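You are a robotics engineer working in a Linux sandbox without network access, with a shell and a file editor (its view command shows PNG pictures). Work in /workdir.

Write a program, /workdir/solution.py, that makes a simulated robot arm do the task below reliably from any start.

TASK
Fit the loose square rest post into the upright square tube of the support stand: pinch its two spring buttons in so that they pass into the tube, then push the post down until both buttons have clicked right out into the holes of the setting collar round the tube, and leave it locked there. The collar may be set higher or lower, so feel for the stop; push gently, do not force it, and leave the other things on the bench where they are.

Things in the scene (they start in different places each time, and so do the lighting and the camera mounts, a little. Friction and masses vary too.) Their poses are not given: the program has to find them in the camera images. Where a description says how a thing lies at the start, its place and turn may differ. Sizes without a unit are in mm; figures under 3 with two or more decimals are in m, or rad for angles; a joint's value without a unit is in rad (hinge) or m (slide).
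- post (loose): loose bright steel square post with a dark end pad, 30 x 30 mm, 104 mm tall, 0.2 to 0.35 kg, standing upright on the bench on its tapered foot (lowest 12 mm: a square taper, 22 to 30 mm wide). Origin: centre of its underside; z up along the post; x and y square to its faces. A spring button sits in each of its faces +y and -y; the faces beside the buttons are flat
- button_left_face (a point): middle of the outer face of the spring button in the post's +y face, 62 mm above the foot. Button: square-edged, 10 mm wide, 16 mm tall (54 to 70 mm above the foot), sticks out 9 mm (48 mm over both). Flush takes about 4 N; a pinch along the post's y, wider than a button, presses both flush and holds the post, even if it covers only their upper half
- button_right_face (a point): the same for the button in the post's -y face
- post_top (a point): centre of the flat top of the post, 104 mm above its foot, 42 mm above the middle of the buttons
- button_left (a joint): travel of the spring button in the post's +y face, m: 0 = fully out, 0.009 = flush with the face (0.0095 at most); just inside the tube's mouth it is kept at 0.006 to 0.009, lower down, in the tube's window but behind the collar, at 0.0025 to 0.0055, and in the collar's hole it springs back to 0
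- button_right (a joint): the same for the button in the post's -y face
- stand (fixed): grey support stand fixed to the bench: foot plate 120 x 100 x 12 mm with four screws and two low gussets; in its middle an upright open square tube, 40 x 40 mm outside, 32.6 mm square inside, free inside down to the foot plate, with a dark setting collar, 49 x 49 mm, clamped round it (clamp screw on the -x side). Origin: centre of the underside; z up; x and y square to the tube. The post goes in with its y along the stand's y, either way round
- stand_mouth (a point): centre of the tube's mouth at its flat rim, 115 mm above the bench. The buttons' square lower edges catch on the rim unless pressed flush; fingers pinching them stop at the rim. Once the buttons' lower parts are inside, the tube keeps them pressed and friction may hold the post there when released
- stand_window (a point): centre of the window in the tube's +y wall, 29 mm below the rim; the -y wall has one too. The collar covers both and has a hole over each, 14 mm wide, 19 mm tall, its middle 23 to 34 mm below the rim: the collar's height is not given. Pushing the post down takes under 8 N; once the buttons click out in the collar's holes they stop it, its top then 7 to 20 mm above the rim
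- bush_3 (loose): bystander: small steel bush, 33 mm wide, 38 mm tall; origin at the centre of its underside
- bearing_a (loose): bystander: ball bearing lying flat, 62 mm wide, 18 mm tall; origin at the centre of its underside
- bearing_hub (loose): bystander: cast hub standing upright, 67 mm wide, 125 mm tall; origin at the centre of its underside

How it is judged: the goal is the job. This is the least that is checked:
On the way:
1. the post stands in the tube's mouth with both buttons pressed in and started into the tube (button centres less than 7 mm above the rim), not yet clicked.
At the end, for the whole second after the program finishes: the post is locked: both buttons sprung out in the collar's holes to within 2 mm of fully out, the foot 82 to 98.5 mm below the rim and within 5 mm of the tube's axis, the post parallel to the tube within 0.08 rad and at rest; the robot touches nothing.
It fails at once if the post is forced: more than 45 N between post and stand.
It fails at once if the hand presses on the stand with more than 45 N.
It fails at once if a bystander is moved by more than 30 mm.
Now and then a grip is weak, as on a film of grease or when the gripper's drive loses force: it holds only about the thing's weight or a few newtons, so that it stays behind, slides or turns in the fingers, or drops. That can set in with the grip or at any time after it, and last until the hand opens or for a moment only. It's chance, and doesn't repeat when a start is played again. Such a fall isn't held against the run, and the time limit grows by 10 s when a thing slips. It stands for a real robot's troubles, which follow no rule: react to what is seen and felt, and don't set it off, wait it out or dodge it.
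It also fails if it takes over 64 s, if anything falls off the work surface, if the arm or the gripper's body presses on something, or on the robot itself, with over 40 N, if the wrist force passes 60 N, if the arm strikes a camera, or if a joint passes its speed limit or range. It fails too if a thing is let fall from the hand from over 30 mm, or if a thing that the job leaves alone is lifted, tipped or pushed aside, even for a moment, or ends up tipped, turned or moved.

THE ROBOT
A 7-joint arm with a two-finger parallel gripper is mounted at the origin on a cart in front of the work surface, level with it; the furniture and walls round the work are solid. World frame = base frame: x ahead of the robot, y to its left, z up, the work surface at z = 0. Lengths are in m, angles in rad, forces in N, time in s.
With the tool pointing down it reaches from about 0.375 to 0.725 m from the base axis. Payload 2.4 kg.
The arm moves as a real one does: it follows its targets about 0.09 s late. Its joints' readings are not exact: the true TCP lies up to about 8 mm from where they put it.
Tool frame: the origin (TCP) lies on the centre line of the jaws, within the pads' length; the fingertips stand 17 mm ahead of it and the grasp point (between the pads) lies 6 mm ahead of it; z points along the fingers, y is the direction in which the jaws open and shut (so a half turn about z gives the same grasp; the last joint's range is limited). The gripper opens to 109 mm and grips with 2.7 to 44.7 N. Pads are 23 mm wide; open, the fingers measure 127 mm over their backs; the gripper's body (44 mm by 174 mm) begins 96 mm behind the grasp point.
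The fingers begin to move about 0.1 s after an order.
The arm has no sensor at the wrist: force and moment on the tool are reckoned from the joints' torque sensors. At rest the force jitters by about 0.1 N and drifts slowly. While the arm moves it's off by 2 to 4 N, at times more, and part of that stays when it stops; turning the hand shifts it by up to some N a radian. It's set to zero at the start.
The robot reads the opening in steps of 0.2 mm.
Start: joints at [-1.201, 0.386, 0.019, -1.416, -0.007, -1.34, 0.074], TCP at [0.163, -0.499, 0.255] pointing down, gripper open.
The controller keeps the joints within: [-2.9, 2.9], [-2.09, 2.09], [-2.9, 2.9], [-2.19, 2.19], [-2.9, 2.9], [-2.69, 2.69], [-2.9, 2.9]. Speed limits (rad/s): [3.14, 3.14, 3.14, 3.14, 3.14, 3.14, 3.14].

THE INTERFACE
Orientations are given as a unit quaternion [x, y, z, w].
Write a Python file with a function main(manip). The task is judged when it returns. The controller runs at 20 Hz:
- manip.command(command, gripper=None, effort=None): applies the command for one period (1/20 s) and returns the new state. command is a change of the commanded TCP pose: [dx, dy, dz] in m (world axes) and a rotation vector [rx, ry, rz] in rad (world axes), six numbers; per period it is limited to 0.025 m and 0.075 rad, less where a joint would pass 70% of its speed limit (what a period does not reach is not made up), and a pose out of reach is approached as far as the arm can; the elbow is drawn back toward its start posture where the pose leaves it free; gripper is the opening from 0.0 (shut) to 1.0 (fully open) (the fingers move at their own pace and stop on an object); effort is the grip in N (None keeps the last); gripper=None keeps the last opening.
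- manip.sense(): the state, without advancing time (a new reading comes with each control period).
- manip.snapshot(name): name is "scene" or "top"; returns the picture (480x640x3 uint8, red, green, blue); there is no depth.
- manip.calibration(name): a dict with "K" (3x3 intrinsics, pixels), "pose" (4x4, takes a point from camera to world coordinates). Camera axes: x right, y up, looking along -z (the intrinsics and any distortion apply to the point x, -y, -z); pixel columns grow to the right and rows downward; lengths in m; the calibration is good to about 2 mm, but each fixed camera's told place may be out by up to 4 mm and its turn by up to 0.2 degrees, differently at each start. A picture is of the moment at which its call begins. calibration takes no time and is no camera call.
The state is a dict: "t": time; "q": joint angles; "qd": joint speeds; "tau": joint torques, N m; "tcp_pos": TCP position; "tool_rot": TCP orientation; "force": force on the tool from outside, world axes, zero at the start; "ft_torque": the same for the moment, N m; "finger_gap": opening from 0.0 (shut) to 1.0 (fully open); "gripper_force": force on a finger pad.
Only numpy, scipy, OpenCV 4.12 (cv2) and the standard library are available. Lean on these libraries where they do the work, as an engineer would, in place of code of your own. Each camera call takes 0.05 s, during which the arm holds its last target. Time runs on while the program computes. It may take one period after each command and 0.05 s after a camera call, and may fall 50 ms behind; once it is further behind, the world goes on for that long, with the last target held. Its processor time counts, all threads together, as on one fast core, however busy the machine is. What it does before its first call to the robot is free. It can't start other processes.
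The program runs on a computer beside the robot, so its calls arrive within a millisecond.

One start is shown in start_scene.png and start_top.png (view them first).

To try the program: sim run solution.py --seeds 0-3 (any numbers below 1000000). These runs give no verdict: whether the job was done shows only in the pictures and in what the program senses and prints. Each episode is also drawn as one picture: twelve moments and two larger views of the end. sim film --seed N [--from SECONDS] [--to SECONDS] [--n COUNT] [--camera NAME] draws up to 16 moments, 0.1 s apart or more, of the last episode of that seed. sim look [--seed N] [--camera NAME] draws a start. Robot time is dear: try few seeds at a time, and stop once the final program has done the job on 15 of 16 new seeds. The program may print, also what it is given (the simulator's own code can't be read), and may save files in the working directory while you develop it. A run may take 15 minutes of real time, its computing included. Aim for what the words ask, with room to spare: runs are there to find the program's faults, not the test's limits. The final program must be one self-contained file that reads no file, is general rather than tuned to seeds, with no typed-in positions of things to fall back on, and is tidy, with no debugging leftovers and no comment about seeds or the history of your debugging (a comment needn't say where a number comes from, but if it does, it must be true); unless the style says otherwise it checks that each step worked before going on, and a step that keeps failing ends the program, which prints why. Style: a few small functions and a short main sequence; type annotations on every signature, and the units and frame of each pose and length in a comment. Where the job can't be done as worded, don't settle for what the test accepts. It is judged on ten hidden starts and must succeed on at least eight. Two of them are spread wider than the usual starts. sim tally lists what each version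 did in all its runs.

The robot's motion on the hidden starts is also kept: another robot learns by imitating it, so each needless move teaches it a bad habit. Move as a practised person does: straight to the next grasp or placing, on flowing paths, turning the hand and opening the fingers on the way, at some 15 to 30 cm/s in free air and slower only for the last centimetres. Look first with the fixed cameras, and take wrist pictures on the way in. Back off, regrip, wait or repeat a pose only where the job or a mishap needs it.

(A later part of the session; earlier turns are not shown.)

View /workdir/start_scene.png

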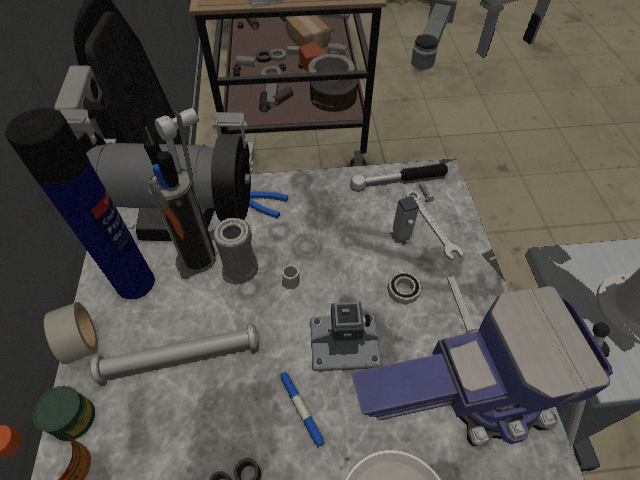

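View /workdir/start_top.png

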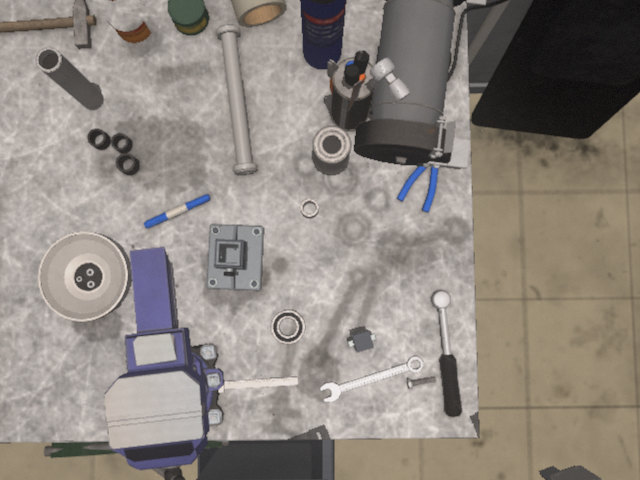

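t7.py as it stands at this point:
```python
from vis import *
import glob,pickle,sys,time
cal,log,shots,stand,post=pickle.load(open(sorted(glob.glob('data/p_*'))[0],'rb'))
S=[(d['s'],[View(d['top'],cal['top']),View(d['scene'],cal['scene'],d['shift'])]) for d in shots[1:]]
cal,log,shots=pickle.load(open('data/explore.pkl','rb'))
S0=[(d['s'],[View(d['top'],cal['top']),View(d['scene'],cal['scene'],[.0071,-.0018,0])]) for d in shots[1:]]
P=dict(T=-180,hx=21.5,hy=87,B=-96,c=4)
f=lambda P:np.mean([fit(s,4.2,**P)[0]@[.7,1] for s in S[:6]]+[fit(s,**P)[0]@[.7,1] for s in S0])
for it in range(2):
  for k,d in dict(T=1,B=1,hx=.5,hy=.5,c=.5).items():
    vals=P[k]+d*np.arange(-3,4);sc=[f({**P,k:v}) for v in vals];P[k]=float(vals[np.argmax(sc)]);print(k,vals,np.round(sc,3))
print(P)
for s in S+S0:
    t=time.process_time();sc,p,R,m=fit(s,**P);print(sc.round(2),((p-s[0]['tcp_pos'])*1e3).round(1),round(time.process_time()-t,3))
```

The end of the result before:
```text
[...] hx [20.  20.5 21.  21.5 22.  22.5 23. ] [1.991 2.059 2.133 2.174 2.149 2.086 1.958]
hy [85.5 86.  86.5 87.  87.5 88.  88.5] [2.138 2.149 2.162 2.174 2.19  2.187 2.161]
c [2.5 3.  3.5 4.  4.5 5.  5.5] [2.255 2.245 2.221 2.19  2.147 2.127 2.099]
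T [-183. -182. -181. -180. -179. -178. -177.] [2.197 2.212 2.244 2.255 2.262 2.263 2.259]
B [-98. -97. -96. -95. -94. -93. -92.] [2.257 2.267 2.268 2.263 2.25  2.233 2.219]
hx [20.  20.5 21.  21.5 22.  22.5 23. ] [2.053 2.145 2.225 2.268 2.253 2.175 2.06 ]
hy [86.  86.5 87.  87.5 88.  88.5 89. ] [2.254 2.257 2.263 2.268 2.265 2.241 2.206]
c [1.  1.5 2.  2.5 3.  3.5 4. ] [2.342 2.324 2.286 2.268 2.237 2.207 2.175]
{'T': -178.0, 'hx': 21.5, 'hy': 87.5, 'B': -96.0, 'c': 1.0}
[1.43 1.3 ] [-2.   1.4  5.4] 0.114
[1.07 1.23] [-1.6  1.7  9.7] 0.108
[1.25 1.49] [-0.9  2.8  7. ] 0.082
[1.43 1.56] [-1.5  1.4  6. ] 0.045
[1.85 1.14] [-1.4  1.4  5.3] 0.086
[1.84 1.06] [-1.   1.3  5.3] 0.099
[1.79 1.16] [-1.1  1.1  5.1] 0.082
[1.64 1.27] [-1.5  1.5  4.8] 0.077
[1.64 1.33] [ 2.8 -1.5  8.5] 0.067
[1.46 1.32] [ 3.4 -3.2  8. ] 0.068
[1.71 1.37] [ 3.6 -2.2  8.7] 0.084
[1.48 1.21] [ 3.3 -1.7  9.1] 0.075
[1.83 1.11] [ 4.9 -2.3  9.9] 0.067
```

```bash
cd /workdir; export OMP_NUM_THREADS=1; cat > solution.py <<'E'
"""Fit the rest post into the support stand and push it down until its buttons click out.

Lengths are in m, angles in rad, forces in N and poses in the world frame, unless a comment
says otherwise. The top camera defines that frame in practice: the scene camera and the arm's
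own readings are both shifted to agree with it, next to the thing that is being worked on.
"""
import itertools
from collections import deque
from typing import Any, Callable, Iterable, NamedTuple

import cv2
import numpy as np
from scipy.interpolate import BPoly
from scipy.spatial.transform import Rotation

Array = np.ndarray
Segment = tuple[tuple[float, ...], tuple[float, ...]]  # two points, mm, a part's own frame

PERIOD = 0.05                      # s
UP = np.array([0.0, 0.0, 1.0])
AREA = (0.30, 0.78, -0.50, 0.30)   # m, world x and y limits of the searched area
CELL = 0.0025                      # m, side of a cell in a plan view of that area
STROKE = 0.109                     # m, full opening of the jaws
TIP = 0.017                        # m, fingertips ahead of the TCP
POST_TOP = 0.104                   # m above the post's foot
PINCH = 0.062                      # m above the foot: fingertips here cover the buttons' upper half
PERCHED = 0.050                    # m, post top above the rim while the buttons rest on the rim
RIM = 0.115                        # m above the bench
WIDE, LOOSE, SHUT = 0.072, 0.056, 0.004  # m, openings: to approach, to let go, to push
GRIP = 30.0                        # N
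TRIES = 3


class Failure(Exception):
    """A step failed for good; the message says why."""


class Lost(Exception):
    """The post is not where it should be and has to be looked for again."""


class Pose(NamedTuple):
    pos: Array  # m, world
    rot: Array  # 3 x 3, from the part's frame to the world


class Model(NamedTuple):
    edges: Array   # n x 2 x 3, m, part's frame: a point on an edge, and one 1 mm further along
    solids: Array  # k x 2 x 3, m, part's frame: opposite corners of boxes that can hide edges


# ---------------------------------------------------------------- edge models

def ring(hx: float, hy: float, z: float, x: float = 0, y: float = 0) -> list[Segment]:
    """Level rectangle of half sizes hx, hy round (x, y, z); mm, part's frame."""
    corners = [(x - hx, y - hy, z), (x + hx, y - hy, z), (x + hx, y + hy, z), (x - hx, y + hy, z)]
    return list(zip(corners, corners[1:] + corners[:1]))


def uprights(hx: float, hy: float, z0: float, z1: float, y: float = 0) -> list[Segment]:
    """The four edges along z of a box; mm, part's frame."""
    return [(a, (a[0], a[1], z1)) for a, _ in ring(hx, hy, z0, 0, y)]


def block(hx: float, hy: float, z0: float, z1: float, y: float = 0) -> Segment:
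    """Opposite corners of a box; mm, part's frame."""
    return (-hx, y - hy, z0), (hx, y + hy, z1)


def build(edges: list[Segment], solids: list[Segment]) -> Model:
    """Sample the edges (mm, part's frame) every 4 mm. An edge listed twice counts double."""
    samples = []
    for a, b in np.array(edges, float):
        length = np.linalg.norm(b - a)
        count = max(1, round(length / 4))
        points = a + np.outer((np.arange(count) + 0.5) / count, b - a)
        samples.append(np.stack([points, points + (b - a) / length], 1))
    return Model(np.concatenate(samples) / 1000, np.array(solids) / 1000)


POST = build(
    ring(15, 15, 104) + uprights(15, 15, 12, 104) + ring(11, 11, 0) + uprights(5, 24, 54, 70)
    + 2 * (ring(5, 4.5, 70, y=19.5) + ring(5, 4.5, 70, y=-19.5)),
    [block(15, 15, 12, 104), block(11, 11, 0, 12), block(5, 24, 54, 70)])
STAND = build(
    ring(60, 50, 12) + 2 * (ring(20, 20, 115) + ring(16.3, 16.3, 115))
    + [edge for x in (-48, 48) for y in (-38, 38) for edge in ring(4.5, 4.5, 14, x, y)],
    [block(60, 50, 0, 12), block(20, 20, 12, 115), block(24.5, 24.5, 70, 102)])


def hand_models(gap: float, hand: Pose) -> tuple[Model, Model]:
    """The gripper (tool frame) at an opening of gap m, as the top and the scene camera see it."""
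    hx, hy, back, front = 21.7, 87.3, -177, -97  # mm, outline of the body
    fingers = (gap * 500 + 4.5) * np.array([-1, 1])  # mm, tool y of the fingers' middles
    solids = [block(hx, hy, back, front), block(28, 28, -270, back)]
    solids += [block(11.5, 4.5, front, 17, y) for y in fingers]
    above = build(ring(hx, hy, back) + ring(hx, hy, front), solids)
    bearing = yawed(np.arctan2(hand.pos[1], hand.pos[0]))
    outward, leftward, _ = (above.edges[:, 0] @ hand.rot.T @ bearing).T  # m from the TCP
    beside_forearm = (outward > 0.045) | (leftward < -0.05)
    side = ring(hx, hy, front) + uprights(hx, hy, back, front)
    for y in fingers:
        side += 2 * ring(11.5, 4.5, 17, y=y) + uprights(11.5, 4.5, -70, 17, y)
    return Model(above.edges[beside_forearm], above.solids), build(side, solids)


# ---------------------------------------------------------------- vision

def yawed(yaw: float | Array) -> Array:
    """Rotation matrix (or a stack of them) about the vertical."""
    return Rotation.from_rotvec(np.multiply.outer(yaw, UP)).as_matrix()


def lattice(*axes: Iterable[float]) -> Array:
    """Every combination of the given values, one per row."""
    return np.array(list(itertools.product(*axes)), float)


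class View:
    """One picture from a fixed camera, whose told place is moved by shift (m, world)."""

    def __init__(self, manip: Any, name: str, shift: Array = np.zeros(3)) -> None:
        self.image = manip.snapshot(name)
        self.calibration = manip.calibration(name)
        self.tone = cv2.GaussianBlur(np.log(self.image.astype(np.float32) + 20), (0, 0), 0.6)
        self.slopes = [cv2.Sobel(self.tone, -1, *d, scale=1 / 8) for d in ((1, 0), (0, 1))]
        self.place(shift)

    def place(self, shift: Array) -> None:
        pose = np.array(self.calibration["pose"])  # camera to world
        pose[:3, 3] += shift
        self.shift, self.eye = shift, pose[:3, 3]
        self.matrix = self.calibration["K"] @ np.diag([1, -1, -1]) @ np.linalg.inv(pose)[:3]

    def pixels(self, points: Array) -> Array:
        """Column and row of points (m, world)."""
        rays = points.reshape(-1, 3) @ self.matrix[:, :3].T + self.matrix[:, 3]
        return (rays[:, :2] / rays[:, 2:]).reshape(*points.shape[:-1], 2).astype(np.float32)

    def plan(self, z: float) -> Array:
        """Log brightness over AREA at height z m; columns run along world x, rows along y."""
        x0, x1, y0, y1 = AREA
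        cells = np.array([[CELL, 0, x0], [0, CELL, y0], [0, 0, z], [0, 0, 1]])
        return cv2.warpPerspective(
            cv2.cvtColor(self.tone, cv2.COLOR_RGB2GRAY), self.matrix @ cells,
            (round((x1 - x0) / CELL), round((y1 - y0) / CELL)),
            flags=cv2.INTER_LINEAR | cv2.WARP_INVERSE_MAP, borderMode=cv2.BORDER_REPLICATE)

    def visible(self, model: Model, pose: Pose) -> Array:
        """The model's edge samples that its own solids do not hide from this camera."""
        points = model.edges[:, 0]
        rays = (self.eye - pose.pos) @ pose.rot - points
        shrunk = model.solids + np.array([[2e-4], [-2e-4]])
        crossings = (shrunk[:, :, None] - points) / rays
        enter, leave = crossings.min(1).max(-1), crossings.max(1).min(-1)
        return model.edges[~((leave > enter) & (leave > 0)).any(0)]

    def match(self, edges: Array, positions: Array, rots: Array) -> Array:
        """How well the picture bears out the edges, for each of some nearby poses (world)."""
        ends = self.pixels(edges @ rots[0].T + positions[0])
        along = ends[:, 1] - ends[:, 0]
        length = np.linalg.norm(along, axis=1)
        tx, ty = np.repeat((along / length[:, None]).T[..., None], 3, -1)
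        at = self.pixels(edges[:, 0] @ np.swapaxes(rots, 1, 2) + positions[:, None])
        gx, gy = (cv2.remap(slope, at, None, cv2.INTER_CUBIC) for slope in self.slopes)
        across, askew = (np.log1p(np.sqrt(g * g @ np.ones(3, np.float32)) / 0.04)
                         for g in (gx * ty - gy * tx, gx * tx + gy * ty))
        return (across - 0.5 * askew) @ length / length.sum()


def fit(sights: list[tuple[View, Model]], guess: Pose, step: tuple[float, ...], rounds: int,
        reach: int = 1) -> tuple[float, Pose]:
    """Best match and its pose near a guess, by a shrinking grid search.

    step is the first spacing in world x, y, z (m) and yaw, 0 for what is held fixed; the first
    round goes out to reach steps.
    """
    seen = [(view, view.visible(model, guess)) for view, model in sights]
    score, pose = 0.0, guess
    for i in range(rounds):
        n, thin = (reach, 3) if i == 0 and reach > 1 else (1, 1)
        moves = lattice(*[np.arange(-n, n + 1) * s if s else [0] for s in step]) * 0.65 ** i
        positions = pose.pos + moves[:, :3]
        rots = yawed(moves[:, 3]) @ pose.rot
        scores = np.mean([view.match(edges[::thin], positions, rots) for view, edges in seen], 0)
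        best = scores.argmax()
        score, pose = float(scores[best]), Pose(positions[best], rots[best])
    return score, pose


def sweep(views: list[View], rectangles: list[tuple[float, float, float]], yaws: Array,
          allowed: Array | bool, count: int) -> list[Pose]:
    """Likeliest poses on the bench, among the allowed cells, of a part with level rectangles.

    A rectangle is its half sizes along the part's x and y, and its height (m).
    """
    margin = 40  # cells
    layers = [(cv2.spatialGradient if False else None, view.plan(z), hx, hy) for view in views for hx, hy, z in rectangles]
    layers = [(cv2.Sobel(plan, -1, 1, 0), cv2.Sobel(plan, -1, 0, 1), hx, hy) for _, plan, hx, hy in layers]
    rows, cols = layers[0][0].shape
    scores = np.zeros((len(yaws), rows, cols), np.float32)
    for total, c, s in zip(scores, np.cos(yaws).tolist(), np.sin(yaws).tolist()):
        for gx, gy, hx, hy in layers:
            facing_x = cv2.sqrt(np.abs(gx * c + gy * s)) - cv2.sqrt(np.abs(gy * c - gx * s))
            facing_x = np.pad(facing_x, margin)
            for side, u in itertools.product((-1, 1), (-0.7, -0.25, 0.25, 0.7)):
                for add, x, y in ((np.add, side * hx, u * hy), (np.subtract, u * hx, side * hy)):
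                    i = margin + round((s * x + c * y) / CELL)
                    j = margin + round((c * x - s * y) / CELL)
                    add(total, facing_x[i:i + rows, j:j + cols], out=total)
    best, found = np.where(allowed, scores.max(0), np.float32(0)), []
    while len(found) < count and best.max() > 0:
        j, i = cv2.minMaxLoc(best)[3]
        pos = np.array([AREA[0] + j * CELL, AREA[2] + i * CELL, 0.0])
        found.append(Pose(pos, yawed(yaws[scores[:, i, j].argmax()])))
        cv2.circle(best, (j, i), 3, 0, -1)
    return found


def align(top: View, scene: View, model: Model, guess: Pose, reach: int) -> Pose:
    """A part's pose as the top camera has it; the scene camera is shifted to agree."""
    _, pose = fit([(top, model)], guess, (0.001, 0.001, 0, 0), 6)
    _, other = fit([(scene, model)], pose, (0.0015, 0.0015, 0, 0), 7, reach)
    scene.place(scene.shift + pose.pos - other.pos)
    return pose


def find_stand(top: View, scene: View) -> Pose:
    """Pose of the stand's origin."""
    outline = [(0.060, 0.050, 0.012), (0.0163, 0.0163, RIM)]
    guesses = sweep([top], outline, np.arange(24) * np.pi / 24, True, 3)
    fits = [fit([(top, STAND)], guess, (0.0015, 0.0015, 0, 0.04), 7) for guess in guesses]
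    score, pose = max(fits, key=lambda f: f[0])
    if score < 1.0:
        raise Failure("the stand is not to be seen")
    return align(top, scene, STAND, pose, 12)


def plain_and_dark(view: View, z: float) -> Array:
    """Cells of the plan at height z m that look like the post's end pad."""
    plan = view.plan(z)
    mean = cv2.blur(plan, (5, 5))
    variance = cv2.blur(plan * plan, (5, 5)) - mean * mean
    return (mean < np.median(plan) - 0.15) & (variance < 0.035 ** 2)


def find_post(top: View, scene: View) -> Pose | None:
    """Pose of the post's origin, if it stands on the bench."""
    pad = plain_and_dark(top, POST_TOP) & plain_and_dark(scene, POST_TOP)
    guesses = sweep([top, scene], [(0.015, 0.015, POST_TOP)], np.arange(9) * np.pi / 18, pad, 8)
    fits = [fit([(top, POST), (scene, POST)], Pose(guess.pos, guess.rot @ yawed(quarter)),
                (0.0012, 0.0012, 0, 0.08), 4)
            for guess in guesses for quarter in (0.0, np.pi / 2)]
    score, pose = max(fits, key=lambda f: f[0], default=(0.0, None))
    return align(top, scene, POST, pose, 3) if score > 0.9 else None


# ---------------------------------------------------------------- motion

def pointing_down(part: Pose, near: float) -> Array:
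    """Tool orientation with the jaws along the part's y, its yaw within a quarter turn of near."""
    yaw = near + (heading(part.rot) - near + np.pi / 2) % np.pi - np.pi / 2
    return yawed(yaw) @ np.diag([1.0, -1.0, -1.0])


def heading(rot: Array) -> float:
    """Yaw of a frame's x axis in the world."""
    return float(np.arctan2(rot[1, 0], rot[0, 0]))


class Arm:
    """Moves the point between the fingertips; all positions here are of that point (m, world)."""

    def __init__(self, manip: Any) -> None:
        self.manip = manip
        self.state = manip.sense()
        self.offset = np.zeros(3)  # m, world: true TCP minus reported TCP
        self.aim = self.home = Pose(self.tips, self.tool.rot)
        self.trail = deque([self.aim.pos] * 3, 3)  # the latest aims, which the arm lags behind
        self.forces = deque([self.state["force"]] * 8, 8)

    @property
    def tool(self) -> Pose:
        """Pose of the TCP."""
        rot = Rotation.from_quat(self.state["tool_rot"]).as_matrix()
        return Pose(self.state["tcp_pos"] + self.offset, rot)

    @property
    def tips(self) -> Array:
        tool = self.tool
        return tool.pos + TIP * tool.rot[:, 2]

    @property
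    def gap(self) -> float:
        """Opening of the jaws, m."""
        return self.state["finger_gap"] * STROKE

    def correct(self, error: Array) -> None:
        """Take note that the hand is really further on by error (m, world) than was thought."""
        self.offset = self.offset + error
        self.aim = Pose(self.aim.pos + error, self.aim.rot)
        self.trail = deque([pos + error for pos in self.trail], 3)

    def step(self, aim: Pose, gap: float | None = None, servo: float | Array = 0.0) -> None:
        """Go to aim for one period; servo is the share of the tracking error to be taken out."""
        shift = aim.pos - self.aim.pos - TIP * (aim.rot - self.aim.rot)[:, 2]
        shift += servo * np.clip((self.trail[0] + self.trail[1]) / 2 - self.tips, -0.003, 0.003)
        turn = Rotation.from_matrix(aim.rot @ self.aim.rot.T).as_rotvec()
        opening = None if gap is None else gap / STROKE
        self.state = self.manip.command(np.r_[shift, turn], opening, GRIP)
        self.aim = aim
        self.trail.append(aim.pos)
        self.forces.append(self.state["force"])

    def move(self, points: list[Array], rot: Array | None = None, gap: float | None = None,
             speed: float = 0.3, until: Callable[[], bool] = bool) -> bool:
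        """Sweep along a Bezier curve (peak speed in m/s); False if until or a bump cut it short."""
        start = self.aim
        curve = BPoly(np.array([start.pos, *points])[:, None], [0, 1])(np.linspace(0, 1, 60))
        arc = np.r_[0, np.cumsum(np.linalg.norm(np.diff(curve, axis=0), axis=1))]
        turn = Rotation.from_matrix((start.rot if rot is None else rot) @ start.rot.T).as_rotvec()
        duration = max(1.57 * arc[-1] / speed, 2.2 * np.sqrt(arc[-1]), 1.4 * np.linalg.norm(turn))
        count = max(2, int(np.ceil(duration / PERIOD)))
        for share in (1 - np.cos(np.pi * np.arange(1, count + 1) / count)) / 2:
            pos = np.array([np.interp(share * arc[-1], arc, axis) for axis in curve.T])
            rot_now = Rotation.from_rotvec(turn * share).as_matrix() @ start.rot
            slow = np.linalg.norm(pos - self.aim.pos) < 0.1 * PERIOD
            self.step(Pose(pos, rot_now), gap, 0.2 * slow)
            if np.linalg.norm(self.forces[-1] - self.forces[0]) > 15 or until():
                self.step(Pose(self.tips, self.aim.rot))
                return False
        return True

    def lower(self, goal: Array, slow_z: float, stop_z: float, limit: float) -> bool:
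        """Go down toward goal, giving way sideways; True if a force of limit N stops the hand.

        Contact is possible from height slow_z on and expected at about stop_z (m, world).
        """
        speed, rest = 0.0, self.state["force"]
        centre = goal[:2].copy()
        for i in itertools.count():
            pos = self.aim.pos.copy()
            if pos[2] <= goal[2]:
                return False
            free = self.tips[2] > slow_z
            if free and i > 0:
                rest = rest + 0.5 * np.clip(self.state["force"] - rest, -2, 2)
            push = self.state["force"] - rest
            if push[2] > limit or np.linalg.norm(push) > 2 * limit:
                self.step(Pose(np.r_[pos[:2], self.tips[2]], self.aim.rot))
                return True
            centre += 5e-5 * (push[:2] - np.clip(push[:2], -2.5, 2.5))
            pos[:2] += 0.35 * (centre - pos[:2])
            speed = min(speed + 0.025, np.interp(pos[2] - slow_z, [0, 0.02], [0.05, 0.12]),
                        np.interp(pos[2] - stop_z, [0, 0.02], [0.025, 0.12]))
            pos[2] -= speed * PERIOD
            self.step(Pose(pos, self.aim.rot), servo=np.array([0.2, 0.2, 0.0]) * free)

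    def set_jaws(self, gap: float, until: Callable[[], bool]) -> list[tuple[float, float]]:
        """Stand still while the jaws move, 1 s at most; returns the openings and pad forces met."""
        met = []
        while not until() and len(met) < 20:
            self.step(self.aim, gap)
            met.append((self.gap, self.state["gripper_force"]))
        return met


# ---------------------------------------------------------------- the job

def sight_hand(arm: Arm, shift: Array) -> None:
    """Correct the arm's readings by where both cameras see the gripper; shift: see View."""
    arm.step(arm.aim, servo=0.2)
    scene = View(arm.manip, "scene", shift)
    arm.state = arm.manip.sense()
    top = View(arm.manip, "top")
    tool = arm.tool
    sights = list(zip((top, scene), hand_models(arm.gap, tool)))
    score, seen = fit(sights, tool, (0.0025, 0.0025, 0.0016, 0), 8, 5)
    print("hand", round(score, 2), ((arm.offset + seen.pos - tool.pos) * 1e3).round(1))
    if score > 0.8:
        arm.correct(seen.pos - tool.pos)


def pinch(arm: Arm) -> bool:
    """Close the jaws on the post; True if the buttons' springs were felt on the way in."""
    for _ in range(TRIES):
        met = arm.set_jaws(0.0, lambda: arm.state["gripper_force"] > 0.7 * GRIP)
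        if arm.gap < 0.025:
            raise Lost("the jaws closed on nothing")
        if arm.gap < 0.033 and arm.state["gripper_force"] > 0.7 * GRIP:
            return any(0.033 < gap < 0.047 and force > 1.0 for gap, force in met)
        arm.set_jaws(LOOSE, lambda: arm.gap > LOOSE - 0.004)
    raise Lost("the jaws do not get a firm hold")


def pick(arm: Arm, post: Pose, stand: Pose, shift: Array) -> None:
    """Pinch the standing post across its buttons."""
    hover = post.pos + (POST_TOP + 0.028) * UP
    yaw = (heading(arm.aim.rot) + heading(pointing_down(stand, 0.0))) / 2
    for quarter in (0.0, np.pi / 2):
        rot = pointing_down(Pose(post.pos, post.rot @ yawed(quarter)), yaw)
        if not arm.move([np.r_[hover[:2], max(hover[2], arm.aim.pos[2] - 0.06)], hover], rot, WIDE):
            raise Lost("bumped into something on the way to the post")
        sight_hand(arm, shift)
        if not arm.move([hover - 0.005 * UP, hover - 0.02 * UP, post.pos + PINCH * UP], speed=0.15):
            raise Lost("the fingers met something beside the post")
        if pinch(arm):
            return
        arm.set_jaws(WIDE, lambda: arm.gap > LOOSE)
        arm.move([hover])
    raise Lost("no buttons were felt")


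def carry(arm: Arm, stand: Pose) -> None:
    """Lift the post straight off the bench and swing it over the tube, square to it."""
    hover = stand.pos + (RIM + PINCH + 0.032) * UP
    above = np.r_[arm.aim.pos[:2], hover[2]]
    points = [above - 0.04 * UP, above, hover + 0.02 * UP, hover]
    if not arm.move(points, pointing_down(stand, 0.0), until=lambda: arm.gap < 0.025):
        raise Lost("the post slipped out of the fingers")


def lower_to_rim(arm: Arm, mouth: Array, slow_z: float) -> float:
    """Lower the held post until something stops it; returns the fingertips' height over the rim."""
    if not arm.lower(mouth - 0.012 * UP, slow_z, RIM + 0.004, 8.0):
        raise Lost("the fingers did not meet the rim")
    return arm.tips[2] - RIM


def insert(arm: Arm, stand: Pose) -> None:
    """Enter the post's foot into the tube and go on until the fingers stop at the rim."""
    mouth = stand.pos + RIM * UP
    nudges = [(0, 0), (0, 1), (0, -1), (1, 0), (-1, 0), (1, 1), (1, -1), (-1, -1), (-1, 1)]
    for x, y in nudges:
        target = mouth + stand.rot @ [0.005 * x, 0.005 * y, 0]
        height = lower_to_rim(arm, target, RIM + PINCH + 0.004)
        print("insert", height, arm.gap)
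        if height < PINCH - 0.016:
            if abs(height) < 0.005:
                arm.correct(-height * UP)
            return
        arm.move([arm.aim.pos + 0.014 * UP])
    raise Failure("the post's foot does not go into the tube")


def push_home(arm: Arm, centre: Array) -> float:
    """Let go, push on the post's top until it stops; returns the top's height over the rim (m)."""
    arm.set_jaws(LOOSE, lambda: arm.gap > 0.034)
    clear = centre + (PERCHED + 0.008) * UP
    arm.move([clear], gap=LOOSE)
    arm.set_jaws(SHUT, lambda: arm.gap < 0.028)
    if not arm.lower(centre - 0.004 * UP, RIM + PERCHED + 0.002, RIM + 0.022, 11.0):
        raise Lost("no post was felt in the tube")
    return arm.tips[2] - RIM


def lock(arm: Arm) -> float:
    """Push the post to its stop, pinching again if the buttons sit on the rim; see push_home."""
    centre = np.r_[arm.aim.pos[:2], RIM]
    for _ in range(TRIES):
        height = push_home(arm, centre)
        print("push", height)
        if 0.004 < height < 0.023:
            return height
        if height <= 0.004:
            raise Failure("the post went past the collar's holes")
        arm.move([arm.aim.pos + 0.006 * UP])
        if height > PERCHED - 0.012:
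            arm.correct((PERCHED - height) * UP)
            arm.set_jaws(WIDE, lambda: arm.gap > LOOSE)
            arm.move([centre + (PERCHED - POST_TOP + PINCH) * UP], speed=0.15)
            pinch(arm)
            lower_to_rim(arm, centre, RIM + PINCH)
    raise Failure("the post keeps stopping short of the collar's holes")


def main(manip: Any) -> None:
    cv2.setNumThreads(1)
    arm = Arm(manip)
    try:
        top, scene = View(manip, "top"), View(manip, "scene")
        stand = find_stand(top, scene)
        stand_shift = scene.shift
        post = find_post(top, scene)
        if post is None:
            raise Failure("no post")
        pick(arm, post, stand, scene.shift)
        carry(arm, stand)
        sight_hand(arm, stand_shift)
        insert(arm, stand)
        height = lock(arm)
        arm.move([arm.aim.pos + 0.06 * UP])
        print(f"Locked: the post stopped with its top {height * 1000:.0f} mm above the rim.")
    except (Failure, Lost) as why:
        print(f"Giving up: {why}.")
E
python3 - <<'E'
s=open('solution.py').read()
a=s.index("    layers = [(cv2.spatial");b=s.index("    rows, cols = layers")
s=s[:a]+"""    plans = [(view.plan(z), hx, hy) for view in views for hx, hy, z in rectangles]
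    layers = [(cv2.Sobel(p, -1, 1, 0), cv2.Sobel(p, -1, 0, 1), hx, hy) for p, hx, hy in plans]
"""+s[b:]
open('solution.py','w').write(s)
E
cat > wrap.txt <<'E'


_main = main
def main(manip):
    import pickle, time, sys
    rec = {'log': [], 'shots': [], 'cal': {n: manip.calibration(n) for n in ('top', 'scene')}}
    class W:
        def sense(s): return manip.sense()
        def calibration(s, n): return manip.calibration(n)
        def snapshot(s, n):
            st = manip.sense(); im = manip.snapshot(n); rec['shots'].append((n, st, im)); return im
        def command(s, c, g=None, e=None):
            f = sys._getframe(1); names = []
            while f and f.f_code.co_name != 'main': names.append(f.f_code.co_name); f = f.f_back
            st = manip.command(*HOOK(c, g, e, names, manip)); rec['log'].append(('/'.join(names[:0:-1]), c, st)); return st
    try: _main(W())
    finally:
        n = f'data/r_{time.time():.2f}.pkl'; pickle.dump(rec, open(n, 'wb')); print(n)
def HOOK(c, g, e, names, manip): return c, g, e
E
cat > off.py <<'E'
import solution as S, pickle, glob, numpy as np, time, cv2
from scipy.spatial.transform import Rotation
class M:
    def __init__(s,ims,cal): s.i,s.c=ims,cal
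    def snapshot(s,n): return s.i[n]
    def calibration(s,n): return s.c[n]
def draw(view,m,pose,size=50,z=6,c=(0,0,.05)):
    cc=view.pixels(pose.pos+pose.rot@np.array(c)).astype(int); o=cc-size
    im=cv2.getRectSubPix(view.image,(2*size+1,2*size+1),tuple(map(float,cc)))
    im=np.clip(im*(130/im.mean()),0,255).astype(np.uint8)
    im=cv2.resize(im,None,fx=z,fy=z,interpolation=cv2.INTER_CUBIC)
    for u in view.pixels(view.visible(m,pose)[:,0]@pose.rot.T+pose.pos): cv2.circle(im,tuple(((u-o+.5)*z).astype(int)),1,(255,0,0),-1)
    return im[...,::-1]
if __name__=='__main__':
  for f in sorted(glob.glob('data/g*')):
    d=pickle.load(open(f,'rb'));m=M({n:d[n][1] for n in('top','scene')},{n:d[n+'_cal'] for n in('top','scene')})
    t=time.process_time();top,sc=S.View(m,'top'),S.View(m,'scene');st=S.find_stand(top,sc);sh=sc.shift;p=S.find_post(top,sc)
    print(st.pos.round(4),round(S.heading(st.rot),3),p.pos.round(4),round(S.heading(p.rot),3),(sh*1e3).round(1),(sc.shift*1e3).round(1),round(time.process_time()-t,2))
  cal,log,shots,stand,post=pickle.load(open(sorted(glob.glob('data/p_*'))[0],'rb'))
  L=[(d,cal,d['shift']) for d in shots[1:]]
  cal,log,shots=pickle.load(open('data/explore.pkl','rb'))
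  L+=[(d,cal,np.array([.0071,-.0018,0])) for d in shots[1:]]
  for d,cal,sh in L:
    m=M(d,cal);tool=S.Pose(d['s']['tcp_pos'],Rotation.from_quat(d['s']['tool_rot']).as_matrix());t=time.process_time()
    sc,p=S.fit(list(zip((S.View(m,'top'),S.View(m,'scene',sh)),S.hand_models(d['s']['finger_gap']*.109,tool))),tool,(.0025,.0025,.0016,0),8,5)
    print(round(sc,2),((p.pos-tool.pos)*1e3).round(1),round(time.process_time()-t,2))
E
python3 off.py
```

```text
[0.566  0.0202 0.    ] 0.456 [ 0.5159 -0.2587  0.    ] 2.967 [-5.7  2.6  0. ] [-6.1  0.6  0. ] 0.31
[ 0.6073 -0.0082  0.    ] 2.651 [ 0.4846 -0.267   0.    ] 0.255 [7.8 1.1 0. ] [ 7.1 -4.   0. ] 0.23
[ 0.5285 -0.1086  0.    ] 2.749 [ 0.4901 -0.2711  0.    ] 2.257 [ 3.3 -6.2  0. ] [-0.1 -7.7  0. ] 0.29
[ 0.5599 -0.0724  0.    ] 0.076 [ 0.4336 -0.21    0.    ] 2.493 [-2.  -3.9  0. ] [-1.6 -3.8  0. ] 0.28
[ 0.5425 -0.0101  0.    ] 2.711 [ 0.4933 -0.1667  0.    ] 2.759 [-3.2  1.1  0. ] [-2.1  4.2  0. ] 0.24
[ 0.5338 -0.0696  0.    ] 2.924 [ 0.4575 -0.2799  0.    ] 2.624 [-3.9  1.9  0. ] [-5.4  2.1  0. ] 0.25
[0.431  0.0138 0.    ] 3.084 [ 0.5076 -0.2262  0.    ] 0.618 [-2.2 -1.3  0. ] [-2.2  0.4  0. ] 0.28
[ 0.5988 -0.0459  0.    ] 2.884 [ 0.5179 -0.2184  0.    ] 0.618 [ 3.7 -2.   0. ] [ 3.4 -3.4  0. ] 0.25
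[ 0.4507 -0.0123  0.    ] 0.295 [ 0.4991 -0.3039  0.    ] 2.967 [-4.1 -0.2  0. ] [-4.8 -1.8  0. ] 0.33
[ 0.5114 -0.0637  0.    ] 0.274 [ 0.5639 -0.2048  0.    ] 0.895 [ 7.8 -1.5  0. ] [ 6.7 -5.5  0. ] 0.28
[ 0.5405 -0.0279  0.    ] 2.784 [ 0.4458 -0.2987  0.    ] 0.203 [ 1.2 -0.7  0. ] [ 1.4 -1.5  0. ] 0.28
[ 0.438  -0.0532  0.    ] 2.671 [ 0.537  -0.2868  0.    ] 2.287 [-2.5 -0.5  0. ] [-2.7 -3.1  0. ] 0.3
1.4 [-1.8  1.5  5.8] 0.2
1.13 [-1.9 -0.5 -2.3] 0.05
1.39 [-0.7  3.6  8.1] 0.05
1.51 [-1.4  1.4  5.3] 0.04
1.5 [-1.   1.3  5.3] 0.06
1.48 [-0.7  1.7  5.8] 0.06
1.51 [-0.8  1.1  5.4] 0.07
1.52 [-1.5  1.5  4.2] 0.07
1.47 [ 2.9 -1.2  8.9] 0.06
1.3 [ 3.  -3.1  7.8] 0.06
1.5 [ 3.5 -2.3  7.6] 0.07
1.39 [ 3.6 -1.4  9.2] 0.08
1.44 [ 4.6 -1.  -2.4] 0.08
```

```bash
cd /workdir; export OMP_NUM_THREADS=1; cat > t8.py <<'E'
from off import *
def bench_shift(top,sc,pos,half=36):
    sc.place(np.zeros(3))
    j,i=np.round((pos[:2]-[S.AREA[0],S.AREA[2]])/S.CELL).astype(int)
    g=[]
    for v in(top,sc):
        p=v.plan(0.);p=np.clip(p-cv2.GaussianBlur(p,(0,0),2.),-.04,.04);g.append(p)
    a=cv2.getRectSubPix(g[0],(2*half+1,)*2,(float(j),float(i)));b=cv2.getRectSubPix(g[1],(2*half+17,)*2,(float(j),float(i)))
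    r=cv2.matchTemplate(b,a,cv2.TM_CCOEFF_NORMED);r=cv2.resize(r,None,fx=9,fy=9,interpolation=cv2.INTER_LANCZOS4)
    _,v,_,l=cv2.minMaxLoc(r)
    return -(np.array(l)-76)/9*2.5,v
for f in sorted(glob.glob('data/g*')):
    d=pickle.load(open(f,'rb'));m=M({n:d[n][1] for n in('top','scene')},{n:d[n+'_cal'] for n in('top','scene')})
    top,sc=S.View(m,'top'),S.View(m,'scene');st=S.find_stand(top,sc);sh=sc.shift;p=S.find_post(top,sc);s2=sc.shift
    a,va=bench_shift(top,sc,st.pos);b,vb=bench_shift(top,sc,p.pos)
    print((sh[:2]*1e3).round(1),a.round(1),round(va,2),'|',(s2[:2]*1e3).round(1),b.round(1),round(vb,2))
cal,log,shots,stand,post=pickle.load(open(sorted(glob.glob('data/p_*'))[0],'rb'))
L=[(shots[k],cal,shots[k]['shift']) for k in(2,3)]
cal,log,shots=pickle.load(open('data/explore.pkl','rb'))
L+=[(shots[5],cal,np.array([.0071,-.0018,0]))]
ims=[]
for d,cal,sh in L:
    m=M(d,cal);tool=S.Pose(d['s']['tcp_pos'],Rotation.from_quat(d['s']['tool_rot']).as_matrix())
    si=list(zip((S.View(m,'top'),S.View(m,'scene',sh)),S.hand_models(d['s']['finger_gap']*.109,tool)))
    sc,p=S.fit(si,tool,(.0025,.0025,.0016,0),8,5)
    ims.append(np.vstack([draw(v,mm,p,65,5,(0,0,-.07)) for v,mm in si]))
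    v,mm=si[1];print(v.match(v.visible(mm,p),np.array([[*p.pos[:2],tool.pos[2]+z*.001] for z in range(-8,13)]),p.rot[None]).round(2))
cv2.imwrite('m.png',np.hstack(ims))
E
python3 t8.py
```

View /workdir/m.png

```text
[-5.7  2.6] [-5.   5.3] 0.31 | [-6.1  0.6] [-5.8  1.7] 0.78
[7.8 1.1] [7.8 1.9] 0.37 | [ 7.1 -4. ] [7.8 0. ] 0.61
[ 3.3 -6.2] [ 3.6 -4.2] 0.49 | [-0.1 -7.7] [ 2.8 -6.9] 0.63
[-2.  -3.9] [-1.4 -2.2] 0.36 | [-1.6 -3.8] [-1.9 -3.1] 0.56
[-3.2  1.1] [-1.7  5.3] 0.35 | [-2.1  4.2] [-3.1  4.2] 0.6
[-3.9  1.9] [-3.6  3.1] 0.37 | [-5.4  2.1] [-4.7  2.5] 0.7
[-2.2 -1.3] [-1.4  0.3] 0.13 | [-2.2  0.4] [-1.9 -0.8] 0.62
[ 3.7 -2. ] [ 3.9 -0.3] 0.41 | [ 3.4 -3.4] [ 4.2 -2.2] 0.68
[-4.1 -0.2] [-3.6  1.7] 0.26 | [-4.8 -1.8] [-4.7 -0.3] 0.68
[ 7.8 -1.5] [ 7.8 -0.3] 0.32 | [ 6.7 -5.5] [ 7.2 -1.9] 0.52
[ 1.2 -0.7] [0.8 0.3] 0.37 | [ 1.4 -1.5] [ 1.1 -0.3] 0.64
[-2.5 -0.5] [-1.9  1.1] 0.4 | [-2.7 -3.1] [-2.5  0.6] 0.73
[1.22 1.21 1.16 1.18 1.21 1.24 1.25 1.23 1.22 1.21 1.24 1.25 1.26 1.27
 1.26 1.22 1.18 1.18 1.19 1.18 1.2 ]
[1.   0.99 0.96 0.98 1.01 1.06 1.06 1.08 1.09 1.14 1.2  1.28 1.35 1.41
 1.45 1.53 1.57 1.55 1.5  1.46 1.36]
[0.62 0.66 0.71 0.77 0.81 0.84 0.84 0.83 0.82 0.83 0.82 0.81 0.78 0.77
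 0.77 0.78 0.8  0.81 0.82 0.83 0.82]
```

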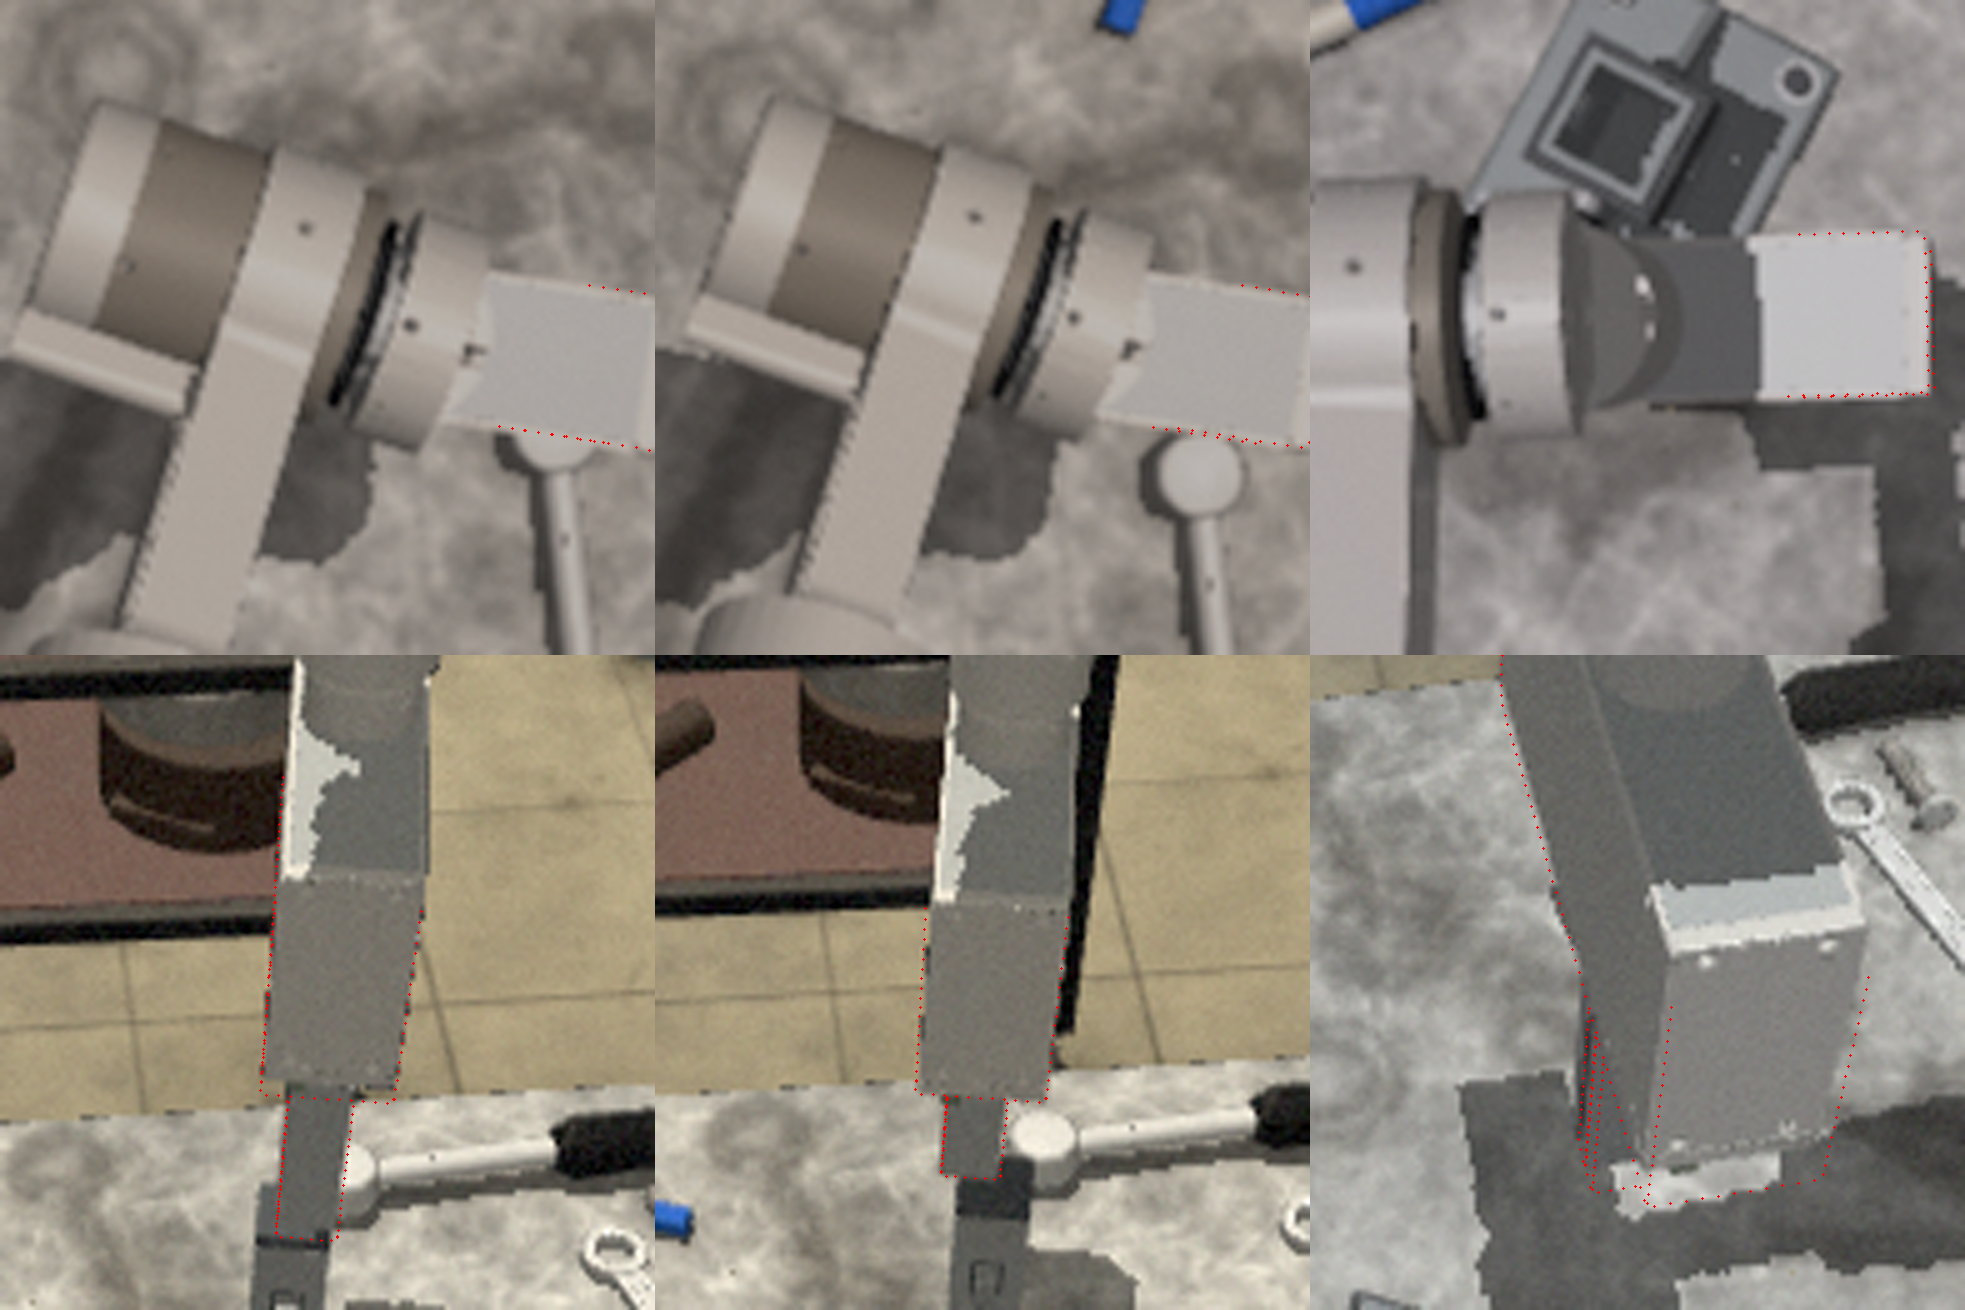

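```bash
cd /workdir; export OMP_NUM_THREADS=1; python3 - <<'E'
s=open('solution.py').read()
def rep(a,b):
    global s
    assert s.count(a)==1,a
    s=s.replace(a,b)
rep('''    def pixels(self''','''    def discount(self, before: "View") -> "View":
        """Take out the edges that an earlier picture from the same camera already showed."""
        new = [now - then for now, then in zip(self.slopes, before.slopes)]
        fainter = new[0] ** 2 + new[1] ** 2 < self.slopes[0] ** 2 + self.slopes[1] ** 2
        self.slopes = [np.where(fainter, a, b) for a, b in zip(new, self.slopes)]
        return self

    def pixels(self''')
rep("above = build(ring(hx, hy, back) + ring(hx, hy, front), solids)","chamfers = ring(hx, hy - 4, back - 2)[::2]\n    above = build(ring(hx, hy, back) + ring(hx, hy, front) + chamfers, solids)")
a=s.index("def align(");b=s.index("def find_stand")
s=s[:a]+'''def align_on_bench(top: View, scene: View, near: Array) -> None:
    """Shift the scene camera until both cameras agree on the bench's texture near a point (m)."""
    centre = tuple(((near[:2] - [AREA[0], AREA[2]]) / CELL).tolist())
    patches = []
    for view, cells in ((scene, 81), (top, 73)):
        plan = view.plan(0.0)
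        texture = np.clip(plan - cv2.GaussianBlur(plan, (0, 0), 2), -0.04, 0.04)
        patches.append(cv2.getRectSubPix(texture, (cells, cells), centre))
    likeness = cv2.matchTemplate(*patches, cv2.TM_CCOEFF_NORMED)
    likeness = cv2.resize(likeness, None, fx=9, fy=9, interpolation=cv2.INTER_LANCZOS4)
    _, peak, _, at = cv2.minMaxLoc(likeness)
    if peak > 0.3:
        scene.place(scene.shift - np.r_[np.array(at) - len(likeness) // 2, 0] * CELL / 9)


'''+s[b:]
rep('''    return align(top, scene, STAND, pose, 12)''','''    _, other = fit([(scene, STAND)], pose, (0.0015, 0.0015, 0, 0), 7, reach=12)
    scene.place(scene.shift + pose.pos - other.pos)
    return pose''')
rep('"""Pose of the stand\'s origin."""','"""Pose of the stand\'s origin; the scene camera is shifted to agree on it."""')
rep('''    return align(top, scene, POST, pose, 3) if score > 0.9 else None''','''    if score < 0.9:
        return None
    align_on_bench(top, scene, pose.pos)
    return fit([(top, POST), (scene, POST)], pose, (0.001, 0.001, 0, 0.02), 5)[1]''')
a=s.index("def sight_hand");b=s.index("def pinch")
s=s[:a]+'''def sight_hand(arm: Arm, before: Sights, reach: int) -> None:
    """Correct the arm's readings by where both cameras see the gripper, within reach * 2 mm."""
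    arm.step(arm.aim, servo=0.2)
    scene = View(arm.manip, "scene", before.scene.shift).discount(before.scene)
    arm.state = arm.manip.sense()
    top = View(arm.manip, "top").discount(before.top)
    tool = arm.tool
    sights = list(zip((top, scene), hand_models(arm.gap, tool)))
    score, seen = fit(sights, tool, (0.002, 0.002, 0.0013, 0), 7, reach)
    print("hand", round(score, 2), ((arm.offset + seen.pos - tool.pos) * 1e3).round(1))
    if score > 0.7:
        arm.correct(seen.pos - tool.pos)


'''+s[b:]
rep('''# ---------------------------------------------------------------- edge models''','''class Sights(NamedTuple):
    top: "View"
    scene: "View"


# ---------------------------------------------------------------- edge models''')
rep("stand: Pose, shift: Array) -> None","stand: Pose, views: Sights) -> None")
rep("sight_hand(arm, shift)","sight_hand(arm, views, 7)")
rep("pick(arm, post, stand, scene.shift)","pick(arm, post, stand, Sights(top, scene))")
rep("sight_hand(arm, stand_shift)","scene.place(stand_shift)\n        sight_hand(arm, Sights(top, scene), 1)")
open('solution.py','w').write(s)
s=open('off.py').read()
rep("L=[(d,cal,d['shift']) for d in shots[1:]]","L=[(d,cal,d['shift']+[0,.0008*(i<4),0],shots[0]) for i,d in enumerate(shots[1:])]")
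rep("np.array([.0071,-.0018,0]))","np.array([.0078,0,0]),shots[0])")
rep("for d,cal,sh in L","for d,cal,sh,d0 in L")
rep("(S.View(m,'top'),S.View(m,'scene',sh))","(S.View(m,'top').discount(S.View(M(d0,cal),'top')),S.View(m,'scene',sh).discount(S.View(M(d0,cal),'scene')))")
rep("(.0025,.0025,.0016,0),8,5","(.002,.002,.0013,0),7,7")
open('off.py','w').write(s)
E
python3 off.py
```

```text
[0.566  0.0204 0.    ] 0.456 [ 0.5162 -0.2585  0.    ] 2.963 [-5.7  2.7  0. ] [-5.7  1.6  0. ] 0.59
[ 0.6073 -0.0082  0.    ] 2.651 [ 0.4847 -0.2669  0.    ] 0.246 [7.8 1.1 0. ] [7.8 0.  0. ] 0.59
[ 0.5285 -0.1087  0.    ] 2.749 [ 0.4919 -0.2701  0.    ] 2.249 [ 3.3 -6.3  0. ] [ 2.8 -6.9  0. ] 0.49
[ 0.56   -0.0724  0.    ] 0.076 [ 0.4333 -0.21    0.    ] 2.484 [-1.9 -3.9  0. ] [-1.9 -3.1  0. ] 0.51
[ 0.5426 -0.01    0.    ] 2.711 [ 0.4923 -0.1666  0.    ] 2.816 [-3.   1.1  0. ] [-3.   4.2  0. ] 0.43
[ 0.5338 -0.0696  0.    ] 2.924 [ 0.4578 -0.28    0.    ] 2.64 [-3.9  1.9  0. ] [-4.7  2.7  0. ] 0.45
[0.431  0.0139 0.    ] 3.084 [ 0.5078 -0.2272  0.    ] 0.614 [-2.3 -1.4  0. ] [-2.  -1.1  0. ] 0.44
[ 0.5988 -0.0459  0.    ] 2.884 [ 0.5179 -0.2183  0.    ] 0.624 [ 3.7 -2.   0. ] [ 4.  -2.3  0. ] 0.45
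[ 0.4507 -0.0123  0.    ] 0.295 [ 0.4991 -0.3035  0.    ] 2.969 [-4.1 -0.2  0. ] [-4.6 -0.2  0. ] 0.53
[ 0.5114 -0.0637  0.    ] 0.274 [ 0.564  -0.2046  0.    ] 0.893 [ 7.8 -1.5  0. ] [ 7.2 -1.8  0. ] 0.53
[ 0.5406 -0.0279  0.    ] 2.784 [ 0.4468 -0.2946  0.    ] 0.256 [ 1.3 -0.7  0. ] [ 1.3 -0.1  0. ] 0.55
[ 0.438  -0.0532  0.    ] 2.671 [ 0.5371 -0.2865  0.    ] 2.304 [-2.5 -0.5  0. ] [-2.5  0.6  0. ] 0.54
1.19 [-2.1  1.5  4.6] 0.65
1.02 [-1.7  1.6  4.7] 0.17
1.25 [-1.4  0.8  4.5] 0.19
1.32 [-1.7  2.   5.4] 0.13
1.26 [-1.3  1.3  3.5] 0.17
1.31 [-0.9  1.9  5.9] 0.2
1.33 [-0.7  1.5  5.5] 0.23
1.3 [-1.6  2.   4.8] 0.2
1.26 [ 3.3 -0.9  8.2] 0.16
1.07 [ 2.9 -8.   1.2] 0.21
1.29 [ 4.4 -4.   5.8] 0.25
1.13 [ 3.7 -0.8  9.8] 0.26
1.19 [ 4.2 -0.9 -4.7] 0.23
```

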